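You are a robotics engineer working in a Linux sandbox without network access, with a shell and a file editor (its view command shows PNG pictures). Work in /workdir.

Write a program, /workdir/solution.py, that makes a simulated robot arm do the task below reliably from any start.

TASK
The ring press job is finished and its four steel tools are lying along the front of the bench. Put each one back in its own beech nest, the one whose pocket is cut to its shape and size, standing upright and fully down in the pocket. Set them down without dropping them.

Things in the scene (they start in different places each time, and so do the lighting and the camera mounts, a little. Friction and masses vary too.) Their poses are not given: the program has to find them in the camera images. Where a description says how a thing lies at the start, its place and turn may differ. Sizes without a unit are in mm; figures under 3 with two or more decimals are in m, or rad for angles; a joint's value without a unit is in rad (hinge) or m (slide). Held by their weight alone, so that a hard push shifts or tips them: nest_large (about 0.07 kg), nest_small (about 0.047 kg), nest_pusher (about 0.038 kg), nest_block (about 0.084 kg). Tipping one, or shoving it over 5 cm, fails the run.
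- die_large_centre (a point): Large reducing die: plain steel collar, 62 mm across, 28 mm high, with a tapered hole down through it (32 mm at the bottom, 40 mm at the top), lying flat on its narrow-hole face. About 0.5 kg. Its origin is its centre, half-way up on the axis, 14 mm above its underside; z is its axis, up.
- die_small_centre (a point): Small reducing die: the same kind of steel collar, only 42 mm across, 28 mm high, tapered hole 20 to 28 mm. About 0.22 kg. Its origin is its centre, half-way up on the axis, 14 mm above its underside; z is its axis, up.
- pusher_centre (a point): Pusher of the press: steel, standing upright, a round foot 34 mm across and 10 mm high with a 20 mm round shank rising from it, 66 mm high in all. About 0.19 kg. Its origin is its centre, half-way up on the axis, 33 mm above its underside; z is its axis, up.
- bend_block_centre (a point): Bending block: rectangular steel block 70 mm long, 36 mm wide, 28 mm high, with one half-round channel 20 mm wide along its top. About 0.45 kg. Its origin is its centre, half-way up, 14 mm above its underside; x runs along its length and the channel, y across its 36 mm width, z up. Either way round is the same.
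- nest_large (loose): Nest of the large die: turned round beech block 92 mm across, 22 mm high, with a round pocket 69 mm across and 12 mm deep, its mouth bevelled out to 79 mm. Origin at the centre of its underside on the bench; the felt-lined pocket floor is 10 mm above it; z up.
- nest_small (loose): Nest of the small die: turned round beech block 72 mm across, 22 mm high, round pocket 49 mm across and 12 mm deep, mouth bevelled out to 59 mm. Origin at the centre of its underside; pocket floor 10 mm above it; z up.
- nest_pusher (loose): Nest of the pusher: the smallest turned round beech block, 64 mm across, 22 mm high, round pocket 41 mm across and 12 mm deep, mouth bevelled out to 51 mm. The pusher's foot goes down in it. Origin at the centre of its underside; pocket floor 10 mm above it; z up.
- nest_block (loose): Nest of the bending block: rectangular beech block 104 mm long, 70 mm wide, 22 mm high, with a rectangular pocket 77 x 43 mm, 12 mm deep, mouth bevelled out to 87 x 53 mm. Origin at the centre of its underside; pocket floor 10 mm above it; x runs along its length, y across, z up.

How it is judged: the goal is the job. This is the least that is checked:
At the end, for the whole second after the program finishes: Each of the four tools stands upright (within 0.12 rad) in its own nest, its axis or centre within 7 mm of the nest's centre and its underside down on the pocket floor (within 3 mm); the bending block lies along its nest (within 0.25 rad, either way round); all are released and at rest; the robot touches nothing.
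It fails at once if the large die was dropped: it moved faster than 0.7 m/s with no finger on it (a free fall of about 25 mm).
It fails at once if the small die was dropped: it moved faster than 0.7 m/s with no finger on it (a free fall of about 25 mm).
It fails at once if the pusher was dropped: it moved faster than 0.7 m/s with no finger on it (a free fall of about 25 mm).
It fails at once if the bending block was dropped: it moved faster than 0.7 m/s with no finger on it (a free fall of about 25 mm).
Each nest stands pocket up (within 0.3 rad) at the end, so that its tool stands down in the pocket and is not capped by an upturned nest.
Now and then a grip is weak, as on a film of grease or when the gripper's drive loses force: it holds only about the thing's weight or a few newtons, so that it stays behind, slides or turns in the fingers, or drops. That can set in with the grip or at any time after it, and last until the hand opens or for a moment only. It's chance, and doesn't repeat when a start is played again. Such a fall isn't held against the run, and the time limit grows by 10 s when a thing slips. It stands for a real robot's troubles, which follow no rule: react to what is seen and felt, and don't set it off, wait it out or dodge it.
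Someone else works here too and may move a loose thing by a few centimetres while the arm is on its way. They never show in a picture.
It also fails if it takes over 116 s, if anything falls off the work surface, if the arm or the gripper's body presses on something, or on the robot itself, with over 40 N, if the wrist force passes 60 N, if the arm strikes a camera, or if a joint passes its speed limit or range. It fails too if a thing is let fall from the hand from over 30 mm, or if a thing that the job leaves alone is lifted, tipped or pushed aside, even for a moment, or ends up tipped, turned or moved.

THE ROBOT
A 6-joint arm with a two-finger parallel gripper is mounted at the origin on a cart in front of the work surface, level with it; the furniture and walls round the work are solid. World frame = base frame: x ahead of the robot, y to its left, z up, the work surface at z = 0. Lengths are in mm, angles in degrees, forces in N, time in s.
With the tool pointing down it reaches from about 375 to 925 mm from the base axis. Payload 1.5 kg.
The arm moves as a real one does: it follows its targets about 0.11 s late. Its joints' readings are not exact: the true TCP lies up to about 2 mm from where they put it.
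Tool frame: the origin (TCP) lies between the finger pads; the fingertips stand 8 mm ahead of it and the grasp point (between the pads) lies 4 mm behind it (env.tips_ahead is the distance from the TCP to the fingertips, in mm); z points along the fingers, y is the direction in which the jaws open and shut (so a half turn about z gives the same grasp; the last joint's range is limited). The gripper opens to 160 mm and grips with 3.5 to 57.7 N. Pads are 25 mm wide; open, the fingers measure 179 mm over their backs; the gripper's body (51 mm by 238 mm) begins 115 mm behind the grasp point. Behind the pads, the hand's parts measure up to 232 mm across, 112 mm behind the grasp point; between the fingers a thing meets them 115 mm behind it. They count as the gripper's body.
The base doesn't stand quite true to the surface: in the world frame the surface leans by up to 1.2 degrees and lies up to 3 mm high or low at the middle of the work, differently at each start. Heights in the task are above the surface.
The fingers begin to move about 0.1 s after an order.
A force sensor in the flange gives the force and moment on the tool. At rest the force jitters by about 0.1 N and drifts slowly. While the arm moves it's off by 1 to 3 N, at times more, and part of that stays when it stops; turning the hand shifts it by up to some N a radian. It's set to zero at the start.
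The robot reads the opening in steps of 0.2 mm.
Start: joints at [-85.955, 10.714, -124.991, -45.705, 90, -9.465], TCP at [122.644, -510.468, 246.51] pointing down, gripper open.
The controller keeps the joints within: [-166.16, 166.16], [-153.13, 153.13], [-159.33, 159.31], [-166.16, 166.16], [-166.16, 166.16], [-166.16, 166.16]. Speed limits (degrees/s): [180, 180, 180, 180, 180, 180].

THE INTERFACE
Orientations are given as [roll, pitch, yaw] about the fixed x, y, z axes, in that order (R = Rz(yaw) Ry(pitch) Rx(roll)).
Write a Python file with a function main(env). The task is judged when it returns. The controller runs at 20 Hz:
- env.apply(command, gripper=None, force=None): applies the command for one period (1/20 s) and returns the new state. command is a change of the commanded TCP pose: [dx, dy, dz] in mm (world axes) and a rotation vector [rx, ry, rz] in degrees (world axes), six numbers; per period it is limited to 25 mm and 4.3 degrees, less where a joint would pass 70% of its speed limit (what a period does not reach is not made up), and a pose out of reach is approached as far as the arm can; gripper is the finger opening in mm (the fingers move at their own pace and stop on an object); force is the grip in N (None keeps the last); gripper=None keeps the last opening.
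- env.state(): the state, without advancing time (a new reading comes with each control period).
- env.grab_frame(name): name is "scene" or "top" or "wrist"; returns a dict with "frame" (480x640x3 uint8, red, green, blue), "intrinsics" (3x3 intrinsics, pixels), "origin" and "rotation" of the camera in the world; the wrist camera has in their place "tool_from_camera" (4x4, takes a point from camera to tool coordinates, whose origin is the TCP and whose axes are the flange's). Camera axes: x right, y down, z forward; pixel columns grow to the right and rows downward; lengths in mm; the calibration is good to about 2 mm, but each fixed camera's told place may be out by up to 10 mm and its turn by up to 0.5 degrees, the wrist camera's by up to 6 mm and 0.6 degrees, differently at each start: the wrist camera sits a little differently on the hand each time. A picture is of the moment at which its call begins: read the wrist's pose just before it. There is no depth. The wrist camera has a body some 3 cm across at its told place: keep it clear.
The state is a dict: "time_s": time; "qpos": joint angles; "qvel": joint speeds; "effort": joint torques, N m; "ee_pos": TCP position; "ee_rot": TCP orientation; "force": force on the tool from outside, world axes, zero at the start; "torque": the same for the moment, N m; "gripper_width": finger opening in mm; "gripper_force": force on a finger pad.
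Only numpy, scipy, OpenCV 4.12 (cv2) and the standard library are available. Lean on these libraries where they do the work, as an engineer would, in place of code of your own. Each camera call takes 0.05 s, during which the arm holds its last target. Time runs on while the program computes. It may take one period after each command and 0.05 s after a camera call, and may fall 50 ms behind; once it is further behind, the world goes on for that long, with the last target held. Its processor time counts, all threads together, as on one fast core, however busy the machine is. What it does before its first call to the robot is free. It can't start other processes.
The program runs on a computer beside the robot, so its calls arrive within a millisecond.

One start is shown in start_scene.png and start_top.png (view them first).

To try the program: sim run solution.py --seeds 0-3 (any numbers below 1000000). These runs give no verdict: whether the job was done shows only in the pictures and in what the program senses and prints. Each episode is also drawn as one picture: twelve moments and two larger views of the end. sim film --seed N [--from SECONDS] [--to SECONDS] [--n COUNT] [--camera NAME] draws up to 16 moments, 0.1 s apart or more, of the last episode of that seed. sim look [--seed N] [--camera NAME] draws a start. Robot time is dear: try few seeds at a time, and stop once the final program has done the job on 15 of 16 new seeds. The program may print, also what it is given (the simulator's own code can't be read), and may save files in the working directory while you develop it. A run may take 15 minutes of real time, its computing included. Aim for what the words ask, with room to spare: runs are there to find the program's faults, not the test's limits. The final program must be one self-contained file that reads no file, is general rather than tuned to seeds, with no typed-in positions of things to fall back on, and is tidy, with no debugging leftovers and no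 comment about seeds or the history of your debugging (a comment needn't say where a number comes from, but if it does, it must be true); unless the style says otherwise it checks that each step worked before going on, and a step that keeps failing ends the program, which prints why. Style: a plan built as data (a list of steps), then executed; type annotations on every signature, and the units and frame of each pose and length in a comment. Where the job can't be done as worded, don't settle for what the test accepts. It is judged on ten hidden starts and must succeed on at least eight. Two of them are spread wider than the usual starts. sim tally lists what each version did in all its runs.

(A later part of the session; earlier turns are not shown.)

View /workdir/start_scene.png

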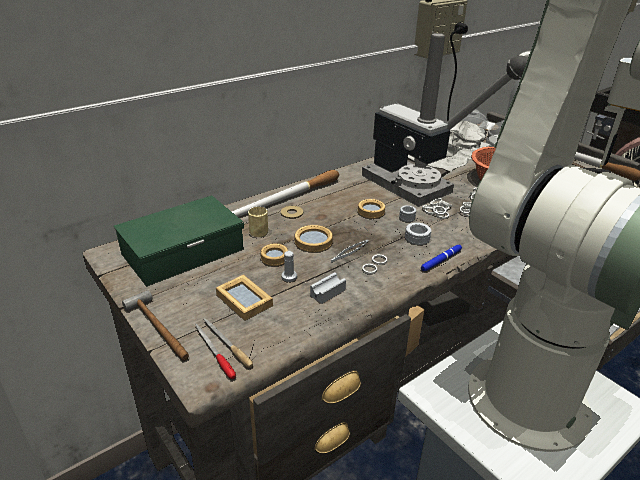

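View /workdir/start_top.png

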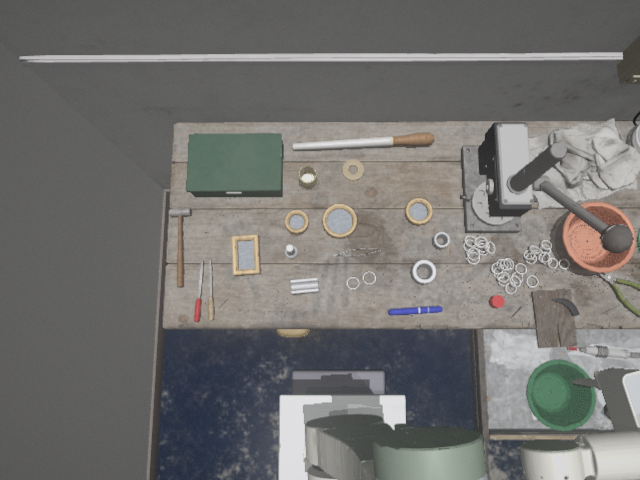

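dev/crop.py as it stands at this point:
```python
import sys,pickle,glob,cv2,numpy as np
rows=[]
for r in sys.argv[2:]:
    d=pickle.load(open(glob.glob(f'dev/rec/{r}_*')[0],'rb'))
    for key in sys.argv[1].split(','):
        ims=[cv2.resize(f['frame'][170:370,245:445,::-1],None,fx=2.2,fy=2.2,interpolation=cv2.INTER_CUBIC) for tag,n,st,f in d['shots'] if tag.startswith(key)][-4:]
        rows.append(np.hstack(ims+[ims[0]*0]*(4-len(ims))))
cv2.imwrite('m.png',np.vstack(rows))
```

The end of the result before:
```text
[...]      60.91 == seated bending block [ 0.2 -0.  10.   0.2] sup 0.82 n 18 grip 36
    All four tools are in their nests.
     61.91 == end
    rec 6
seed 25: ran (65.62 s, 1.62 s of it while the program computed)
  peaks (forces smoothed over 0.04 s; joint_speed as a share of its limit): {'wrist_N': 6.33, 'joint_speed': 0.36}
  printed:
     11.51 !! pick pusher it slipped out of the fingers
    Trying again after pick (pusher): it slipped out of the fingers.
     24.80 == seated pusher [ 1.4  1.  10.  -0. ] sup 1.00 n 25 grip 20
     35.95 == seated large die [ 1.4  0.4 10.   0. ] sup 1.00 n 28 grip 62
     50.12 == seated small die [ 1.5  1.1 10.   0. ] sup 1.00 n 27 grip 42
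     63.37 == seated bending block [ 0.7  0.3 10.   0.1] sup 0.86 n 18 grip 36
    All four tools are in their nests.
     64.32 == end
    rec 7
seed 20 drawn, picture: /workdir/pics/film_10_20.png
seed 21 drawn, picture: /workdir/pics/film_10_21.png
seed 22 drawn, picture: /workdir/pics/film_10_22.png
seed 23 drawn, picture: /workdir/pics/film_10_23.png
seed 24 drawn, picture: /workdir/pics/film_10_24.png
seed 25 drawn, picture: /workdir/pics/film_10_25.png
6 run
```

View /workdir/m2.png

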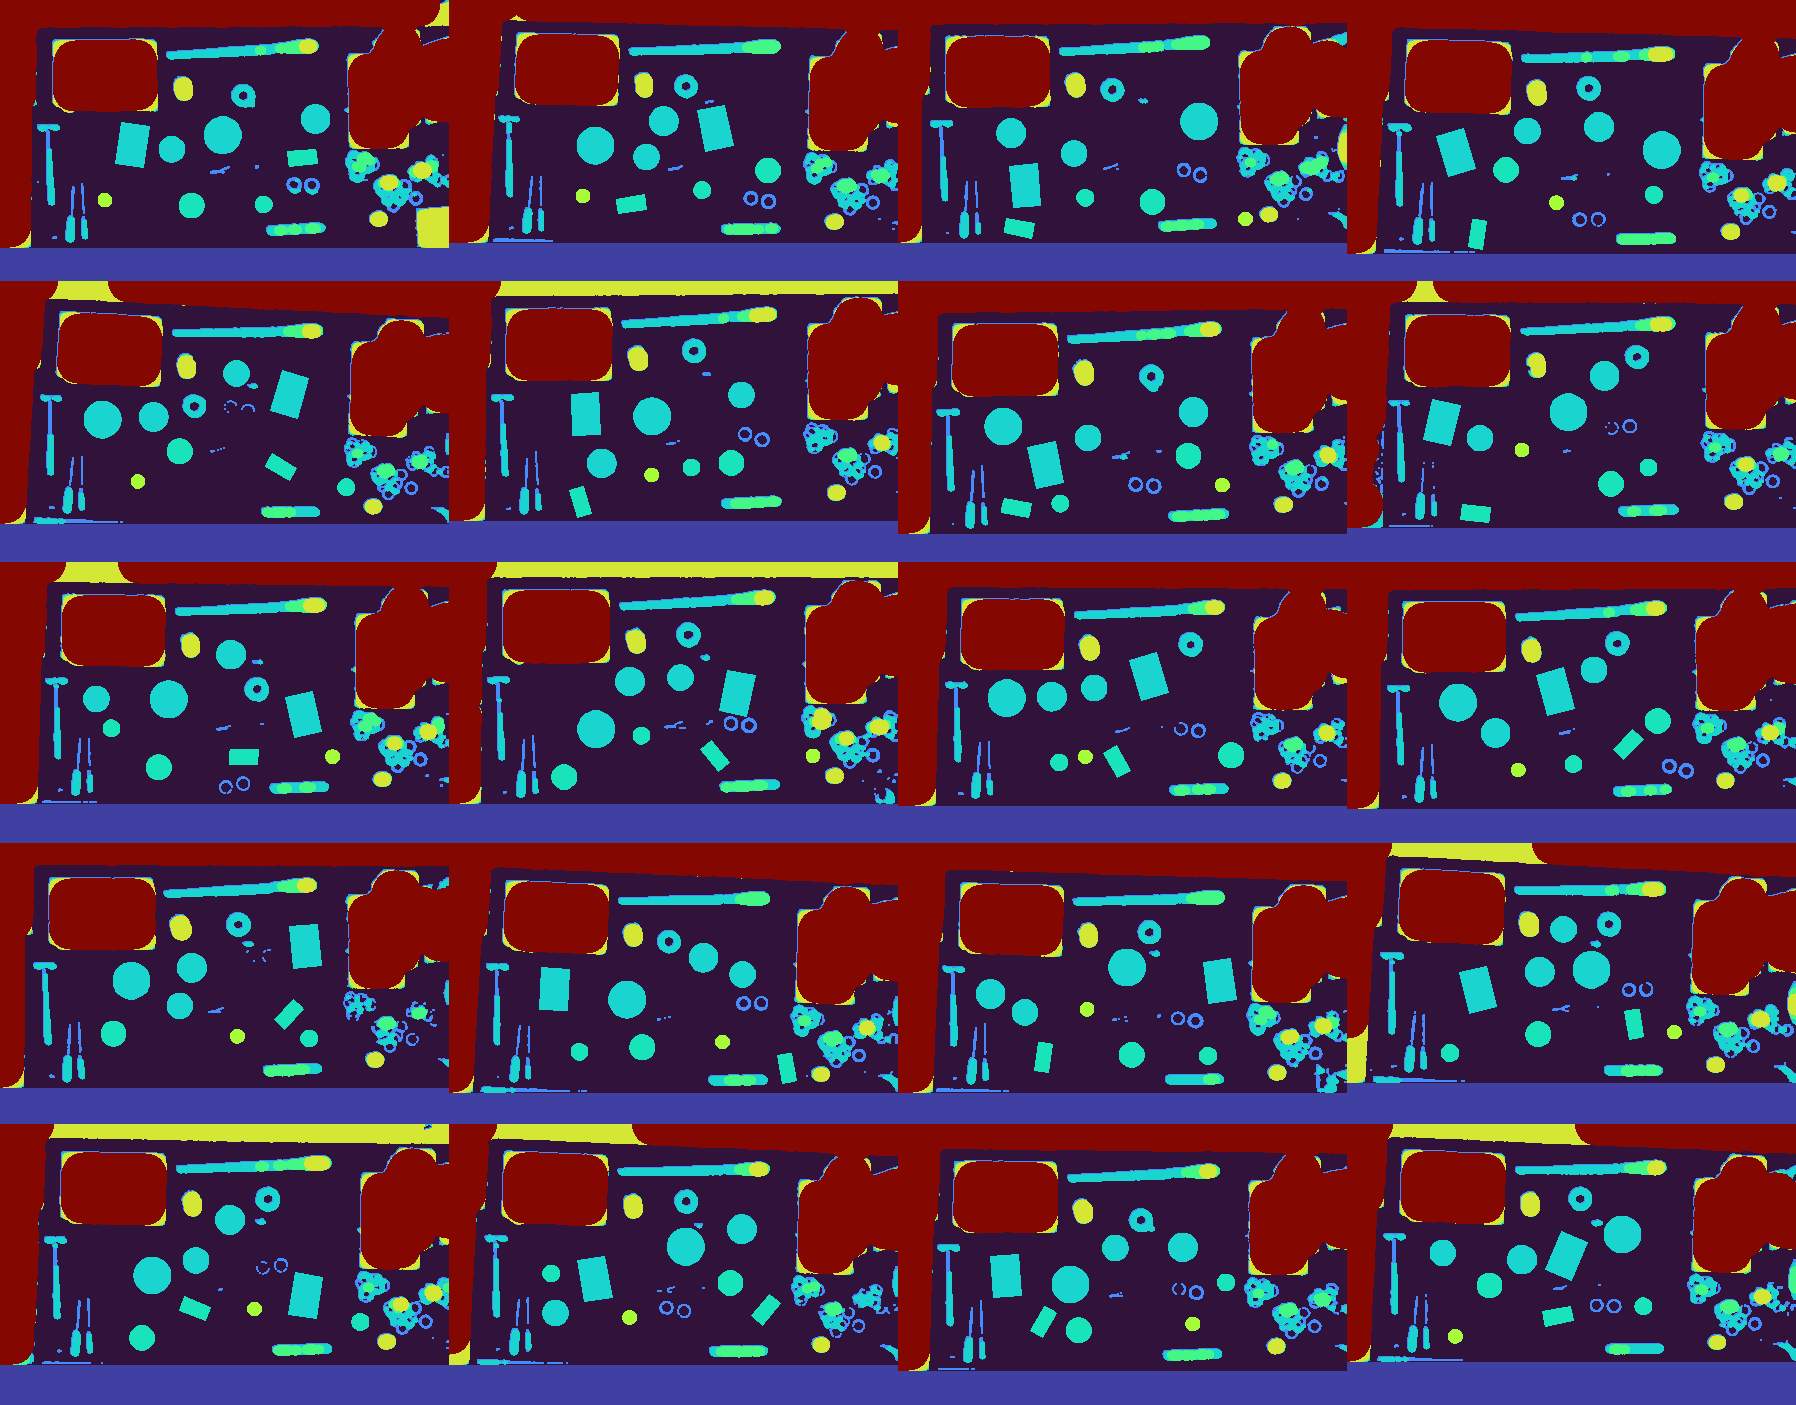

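```bash
cd /workdir; cat > dev/notes.py <<'E'
import sys,pickle,glob,numpy as np
np.set_printoptions(precision=1,suppress=True)
d=pickle.load(open(glob.glob(f'dev/rec/{sys.argv[1]}_*')[0],'rb'))
a,b=(float(sys.argv[2]),float(sys.argv[3])) if len(sys.argv)>2 else (0,999)
if len(sys.argv)>4:
    for tag,s in d['log']:
        if a<s['time_s']<b: print(round(s['time_s'],2),np.array(s['ee_pos']),np.array(s['force']),round(s['gripper_width'],1),round(s['gripper_force'],1))
else:
    for n in d['notes']:
        if a<=float(n[:6])<=b: print(n[:330])
E
python3 dev/notes.py 3; echo; python3 dev/notes.py 5 0 28; echo; python3 dev/notes.py 6 0 27; python3 dev/notes.py 5 11 12 1;  python3 dev/notes.py 6 10.1 11 1; python3 dev/notes.py 5 53.9 54.9 1; python3 dev/crop.py carry,inspect 3 6
```

View /workdir/m.png

```text
  6.61    sight [("pusher's nest", 64), ("pusher's nest", 118), ("pusher's nest", 118), ('large nest', 53), ('large nest', 118), ('large nest', 120), ('small nest', 90), ('small nest', 120), ('small nest', 119), ("block's nest", 93), ("block's nest", 118), ('pusher', 80), ('pusher', 80), ('pusher', 84), ('large die', 32), ('larg
  6.80    mount [  82.7  -17.7 -188.6] told [  83.1  -16.3 -191.5] surf [560.    0.    1.7  -0.1  -0.5   0. ]
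  6.80 survey [560.9 130.7 260.2 180.   -0.1  40. ] 160.0
  8.73    locate pusher True [ 0.7 -0.6  0.1 -0.   0.   0. ] sup 1.00 n 75 
  8.73 approach pusher [449.2 -48.1 103.6 179.9  -0.7  -1.8] 36.0
 11.93 pick pusher [ 0.1 -0.3  0.7 -0.6  0.5 -0. ] sup 1.00 n 39 18.8
 13.68    locate pusher's nest True [ 0.8 -0.2 -0.5 -0.   0.   0. ] sup 1.00 n 69 
 13.68    slide 0.4 sup 1.00 n 10 
 13.68 carry pusher [525.6  98.4  96.  179.9  -0.5  -0.2] 18.8
 15.88    feel -0.46 
 17.23 seat pusher [526.9  98.4 119.8 179.9  -0.7  -0.1] 36.0
 17.43    locate pusher's nest True [-0.   0.1 -0.  -0.   0.   0. ] sup 1.00 n 48 
 17.43 == seated pusher [ 0.9  0.4 10.   0. ] sup 1.00 n 26 grip 20
 19.08    locate large die True [-21.1  15.8  -3.9  -0.    0.    0. ] sup 0.12 n 14 !!
 20.08    locate large die True [ 0.   0.2  0.1 -0.   0.   0. ] sup 1.00 n 112 
 20.08 approach large die [434.7 281.8  60.7 179.5  -0.4  46.8] 78.0
 23.28 pick large die [-0.4 -0.3 -0.8 -0.9  0.4 -0. ] sup 1.00 n 92 61.0
 25.03    locate large nest True [ 0.6 -0.6 -3.3 -0.   0.   0. ] sup 1.00 n 54 
 25.03    slide 1.0 sup 1.00 n 21 
 25.03 carry large die [590.  221.1  58.2 179.6  -0.3  44.9] 61.0
 27.23    feel 1.08 
 28.58 seat large die [591.5 220.6  80.9 179.5  -0.5  44.9] 78.0
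 28.78    locate large nest True [-0.   0.   0.2 -0.   0.   0. ] sup 1.00 n 58 
 28.78 == seated large die [ 0.6  0.5 10.   0. ] sup 1.00 n 28 grip 62
 31.48    locate small die True [ 0.3 -1.5  1.7 -0.   0.   0. ] sup 1.00 n 107 
 31.48 approach small die [ 443.5 -229.9   65.4  179.8   -0.6    5.6] 58.0
 34.68 pick small die [-0.2  0.2 -3.8 -0.   0.7 -0. ] sup 1.00 n 84 40.6
 37.83    locate small nest True [ 0.7 -0.9 -0.  -0.   0.   0. ] sup 1.00 n 57 
 37.83    slide 4.1 sup 1.00 n 18 !!
 37.83 carry small die [623.8  67.7  59.1 179.9  -0.6   0.1] 40.6
 40.03    feel -1.17 
 41.38 seat small die [624.9  67.3  86.5 179.9  -0.7   0.2] 58.0
 41.58    locate small nest True [ 0.   0.1 -0.6 -0.   0.   0. ] sup 1.00 n 56 
 41.58 == seated small die [ 1.1  0.3 10.   0. ] sup 1.00 n 26 grip 42
 43.48    locate bending block True [ 0.3 -1.6  0.6 -0.   0.   0.2] sup 0.99 n 70 
 43.48 approach bending block [ 505.1 -179.6   66.   179.5   -0.4   45.7] 85.9
 46.68 pick bending block [ 0.  -0.7 -0.5 -2.3 -0.4  0. ] sup 1.00 n 48 68.7
 48.68    locate block's nest True [ 0.  -2.4  1.2 -0.   0.   0.3] sup 1.00 n 48 
 48.68    slide 2.1 sup 1.00 n 28 !!
 48.68 carry bending block [ 679.5 -221.9   59.   179.6   -0.    95.3] 68.7
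 51.38    feel -1.28 
 52.73 seat bending block [ 680.3 -224.3   86.2  179.5    0.2   95.6] 85.9
 52.93    locate block's nest True [ 0.1 -0.   0.2  0.  -0.  -0. ] sup 1.00 n 56 
 52.93 == seated bending block [ 0.3  0.4 10.   0. ] sup 1.00 n 39 grip 70
 53.93 withdraw [ 679.8 -224.   140.8  179.5    0.1   95.6] 85.9
 53.93 == end

  6.47    sight [("pusher's nest", 116), ("pusher's nest", 120), ("pusher's nest", 116), ('large nest', 119), ('large nest', 119), ('large nest', 84), ('small nest', 72), ('small nest', 119), ('small nest', 118), ("block's nest", 113), ("block's nest", 120), ('pusher', 79), ('pusher', 38), ('large die', 110), ('small die', 98), 
  6.64    mount [  84.5  -18.  -185.8] told [  83.1  -16.3 -191.5] surf [560.    0.    2.8  -0.3  -0.8   0. ]
  6.64 survey [556.3 131.6 260.5 180.   -0.1  40. ] 160.0
  9.28    locate pusher True [ 1.7  0.2  0.3 -0.   0.   0. ] sup 1.00 n 75 
  9.28 approach pusher [ 465.  -289.7  105.6  179.9   -0.9  -12.8] 36.0
 11.88 !! pick pusher it slipped out of the fingers
 13.33 set_down pusher [ 466.9 -289.7  133.8  179.9   -1.   -12.8] 36.0
 14.63    locate pusher's nest False [0. 0. 0. 0. 0. 0.] sup 0.00 n 0 !!
 14.63    locate pusher's nest False [0. 0. 0. 0. 0. 0.] sup 0.00 n 0 !!
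 14.63    locate large nest False [0. 0. 0. 0. 0. 0.] sup 0.48 n 15 
 14.69    locate small nest False [0. 0. 0. 0. 0. 0.] sup 0.00 n 0 
 14.69    locate block's nest False [0. 0. 0. 0. 0. 0.] sup 0.00 n 0 
 14.69    locate pusher True [-0.2 -0.8  0.3 -0.   0.   0. ] sup 1.00 n 66 
 14.69 find_again pusher [ 415.2 -278.4  143.6  180.    -0.1  -12.8] 160.0
 15.98    locate pusher True [-0.5  0.5  0.  -0.   0.   0. ] sup 0.99 n 75 
 15.98 approach pusher [ 467.  -290.9  106.   179.9   -0.9  -12.8] 36.0
 19.18 pick pusher [ 0.1 -0.3  1.9 -0.1  0.7 -0. ] sup 1.00 n 40 19.0
 22.68    locate pusher's nest True [-0.1  0.7 -0.1 -0.   0.   0. ] sup 1.00 n 68 
 22.68    slide -0.7 sup 1.00 n 12 
 22.68 carry pusher [720.3   5.3 100.2 179.9  -0.9 -15.3] 19.0
 25.33    feel -2.74 !!
 26.68 seat pusher [719.8   6.8 121.6 180.   -1.  -15.3] 36.0
 26.88    locate pusher's nest True [ 0.   0.1  0.  -0.   0.   0. ] sup 1.00 n 48 
 26.88 == seated pusher [ 1.8  0.1 10.   0. ] sup 1.00 n 26 grip 20

  6.30    sight [("pusher's nest", 61), ("pusher's nest", 118), ("pusher's nest", 120), ('large nest', 118), ('large nest', 120), ('small nest', 118), ('small nest', 120), ('small nest', 117), ("block's nest", 120), ("block's nest", 116), ("block's nest", 102), ('pusher', 79), ('pusher', 77), ('pusher', 80), ('large die', 104), 
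  6.48    mount [  77.6  -12.8 -193.4] told [  83.1  -16.3 -191.5] surf [560.    0.   -0.    0.9  -0.6  -0. ]
  6.48 survey [528.2  89.5 260.5 180.   -0.1  40. ] 160.0
  8.32    locate pusher True [-0.7 -1.3  2.9  0.   0.  -0. ] sup 1.00 n 75 
  8.32 approach pusher [465.8 -67.1 101.  180.8  -0.8   1.6] 36.0
 10.87 !! pick pusher it slipped out of the fingers
 12.32 set_down pusher [464.7 -68.2 128.3 180.8  -0.8   1.6] 36.0
 13.62    locate pusher's nest False [0. 0. 0. 0. 0. 0.] sup 1.00 n 15 !!
 13.62    locate pusher's nest False [0. 0. 0. 0. 0. 0.] sup 0.12 n 8 !!
 13.67    locate large nest False [0. 0. 0. 0. 0. 0.] sup 1.00 n 23 
 13.67    locate small nest False [0. 0. 0. 0. 0. 0.] sup 0.00 n 0 
 13.67    locate block's nest True [-0.5  0.   0.2 -0.  -0.   0. ] sup 1.00 n 118 
 13.67    locate pusher True [-0.4  1.2  6.   0.   0.  -0. ] sup 1.00 n 65 
 13.67 find_again pusher [411.4 -68.7 138.6 180.   -0.1   1.5] 160.0
 14.95    locate pusher True [-0.3 -0.5 -3.4  0.   0.  -0. ] sup 1.00 n 74 
 14.95 approach pusher [464.7 -67.5 106.7 180.8  -0.7   1.6] 36.0
 18.20 pick pusher [-0.2  0.3  0.5 -0.1  0.4 -0. ] sup 1.00 n 40 18.8
 20.15    locate pusher's nest True [-0.6 -1.5  0.2  0.   0.  -0. ] sup 1.00 n 62 
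 20.15    slide 0.4 sup 1.00 n 8 
 20.15 carry pusher [584.4  83.2  96.6 180.8  -0.6  -0. ] 18.8
 22.00    feel 3.12 !!
 23.35 seat pusher [584.   81.3 124.5 180.9  -0.8  -0. ] 36.0
 23.55    locate pusher's nest True [ 0.3  0.2 -0.   0.   0.  -0. ] sup 1.00 n 48 
 23.55 == seated pusher [-1.1  0.2 10.  -0. ] sup 1.00 n 27 grip 20
 25.40    locate large die True [-31.1 -15.6  -0.5   0.    0.   -0. ] sup 0.05 n 5 !!
 26.50    locate large die True [ 0.1  0.2  0.4  0.   0.  -0. ] sup 0.86 n 98 
 26.50 approach large die [354.2 199.3  65.3 180.7  -0.9  14.3] 78.0
11.03 [ 467.  -289.9   65.5] [-3.3  3.6  0.2] 36.0 0.0
11.08 [ 467.1 -289.9   65.5] [-3.2  3.3  0.2] 36.0 0.0
11.13 [ 467.1 -289.9   65.5] [-3.5  3.4  0. ] 36.0 0.0
11.18 [ 467.1 -289.9   65.5] [-3.9  3.6  0.2] 31.7 0.0
11.23 [ 467.1 -289.9   65.5] [-3.7  3.6  0.4] 23.4 0.0
11.28 [ 467.1 -289.9   65.5] [-3.5  3.7  0.2] 19.0 40.0
11.33 [ 467.1 -289.8   65.5] [-3.8  3.5  0.5] 19.0 40.0
11.38 [ 467.1 -289.8   65.5] [-3.5  3.7  0.4] 19.0 40.0
11.43 [ 467.1 -289.9   65.5] [-3.5  3.6  0.3] 19.0 40.0
11.48 [ 467.1 -289.8   65.5] [-3.6  3.9  0.4] 19.4 18.5
11.53 [ 467.1 -289.8   65.5] [-3.4  3.9  0.6] 19.6 12.4
11.58 [ 467.  -289.7   65.6] [-3.1  3.4 -0.7] 19.6 11.8
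11.63 [ 466.8 -289.6   66.1] [-3.8  3.6 -1.2] 19.6 11.7
11.68 [ 466.8 -289.6   67.4] [-3.1  3.6 -2.2] 19.4 11.7
11.73 [ 466.8 -289.6   69.5] [-3.7  4.1 -1.7] 19.4 11.7
11.78 [ 466.9 -289.6   72.5] [-3.5  3.4 -1.3] 19.2 11.7
11.83 [ 467.  -289.8   76. ] [-3.3  4.2 -1.1] 18.8 11.7
11.88 [ 467.3 -290.    79.9] [-3.7  2.9  0.4] 10.9 0.0
11.93 [ 467.6 -290.3   83.9] [-4.1  3.3 -0.2] 3.8 0.0
11.98 [ 468.  -290.6   87.3] [-3.7  3.9  1.1] 1.4 0.0
10.12 [464.6 -68.   63.2] [ 1.2 -2.   0.6] 36.0 0.0
10.17 [464.6 -68.   63.2] [ 0.8 -1.8  0.3] 36.0 0.0
10.22 [464.7 -68.   63.2] [ 0.8 -2.1  0.6] 31.7 0.0
10.27 [464.6 -68.   63.2] [ 0.4 -1.9  0.5] 23.4 0.0
10.32 [464.6 -68.   63.2] [ 0.4 -2.1 -0. ] 18.8 40.0
10.37 [464.6 -68.   63.2] [ 0.7 -2.2  0.3] 18.8 40.0
10.42 [464.6 -68.   63.2] [ 0.4 -2.1  0.1] 18.8 40.0
10.47 [464.6 -68.   63.2] [ 0.5 -2.3  0.2] 18.8 40.0
10.52 [464.6 -68.   63.2] [ 0.5 -2.5  0.1] 19.2 13.6
10.57 [464.6 -68.   63.2] [ 0.5 -2.3 -0.6] 19.4 8.9
10.62 [464.6 -67.9  63.4] [ 0.6 -2.2 -0.3] 19.4 8.5
10.67 [464.5 -67.9  64.1] [ 0.7 -2.1 -1.1] 19.4 8.4
10.72 [464.4 -67.9  65.4] [ 0.1 -2.2 -1.7] 19.4 8.4
10.77 [464.4 -67.9  67.5] [ 0.9 -1.9 -1.2] 19.2 8.4
10.82 [464.5 -67.9  70.4] [ 1.1 -2.  -1.7] 18.4 8.3
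10.87 [465. -68.  74.] [ 1.6 -2.4 -0.3] 7.1 0.0
10.92 [465.1 -68.   77.7] [ 1.5 -1.9 -0.9] 2.6 0.0
10.97 [465.7 -68.   81.3] [ 0.8 -1.5  0.6] 0.8 0.0
53.95 [ 484.6 -186.5   29.3] [-6.   3.3  0.2] 52.1 0.0
54.0 [ 484.7 -186.6   29.4] [-6.3  3.2  0.3] 52.1 0.0
54.05 [ 484.7 -186.5   29.4] [-6.1  3.8  0.1] 52.1 0.0
54.1 [ 484.6 -186.5   29.4] [-6.   3.8 -0.1] 52.1 0.0
54.15 [ 484.7 -186.6   29.4] [-5.7  3.4  0.1] 47.5 0.0
54.2 [ 484.7 -186.5   29.4] [-5.8  3.9  0. ] 39.4 0.0
54.25 [ 484.7 -186.5   29.4] [-5.9  3.5 -0.2] 35.6 40.0
54.3 [ 484.7 -186.5   29.4] [-5.9  3.6 -0.3] 35.6 40.0
54.35 [ 484.7 -186.5   29.4] [-5.9  3.7 -0.2] 35.6 40.0
54.4 [ 484.7 -186.5   29.4] [-5.9  3.4 -0. ] 35.6 36.8
54.45 [ 484.7 -186.5   29.4] [-5.9  3.6  0.1] 35.8 34.3
54.5 [ 484.7 -186.5   29.4] [-5.4  3.5 -0.7] 35.8 34.0
54.55 [ 484.5 -186.5   29.4] [-5.   3.6 -3.7] 35.8 33.9
54.6 [ 484.1 -186.3   29.8] [-6.1  3.5 -4.1] 35.8 33.9
54.65 [ 484.2 -186.3   31.1] [-5.9  2.9 -3.5] 35.6 33.9
54.7 [ 484.3 -186.3   33.3] [-6.3  3.2 -3.3] 35.6 33.9
54.75 [ 484.3 -186.2   36.2] [-6.1  2.7 -4.1] 35.4 33.9
54.8 [ 484.7 -186.3   39.8] [-6.4  3.8  1.2] 31.5 1.9
54.85 [ 485.7 -187.    44.4] [-5.1  2.9  0.1] 12.7 0.0
```

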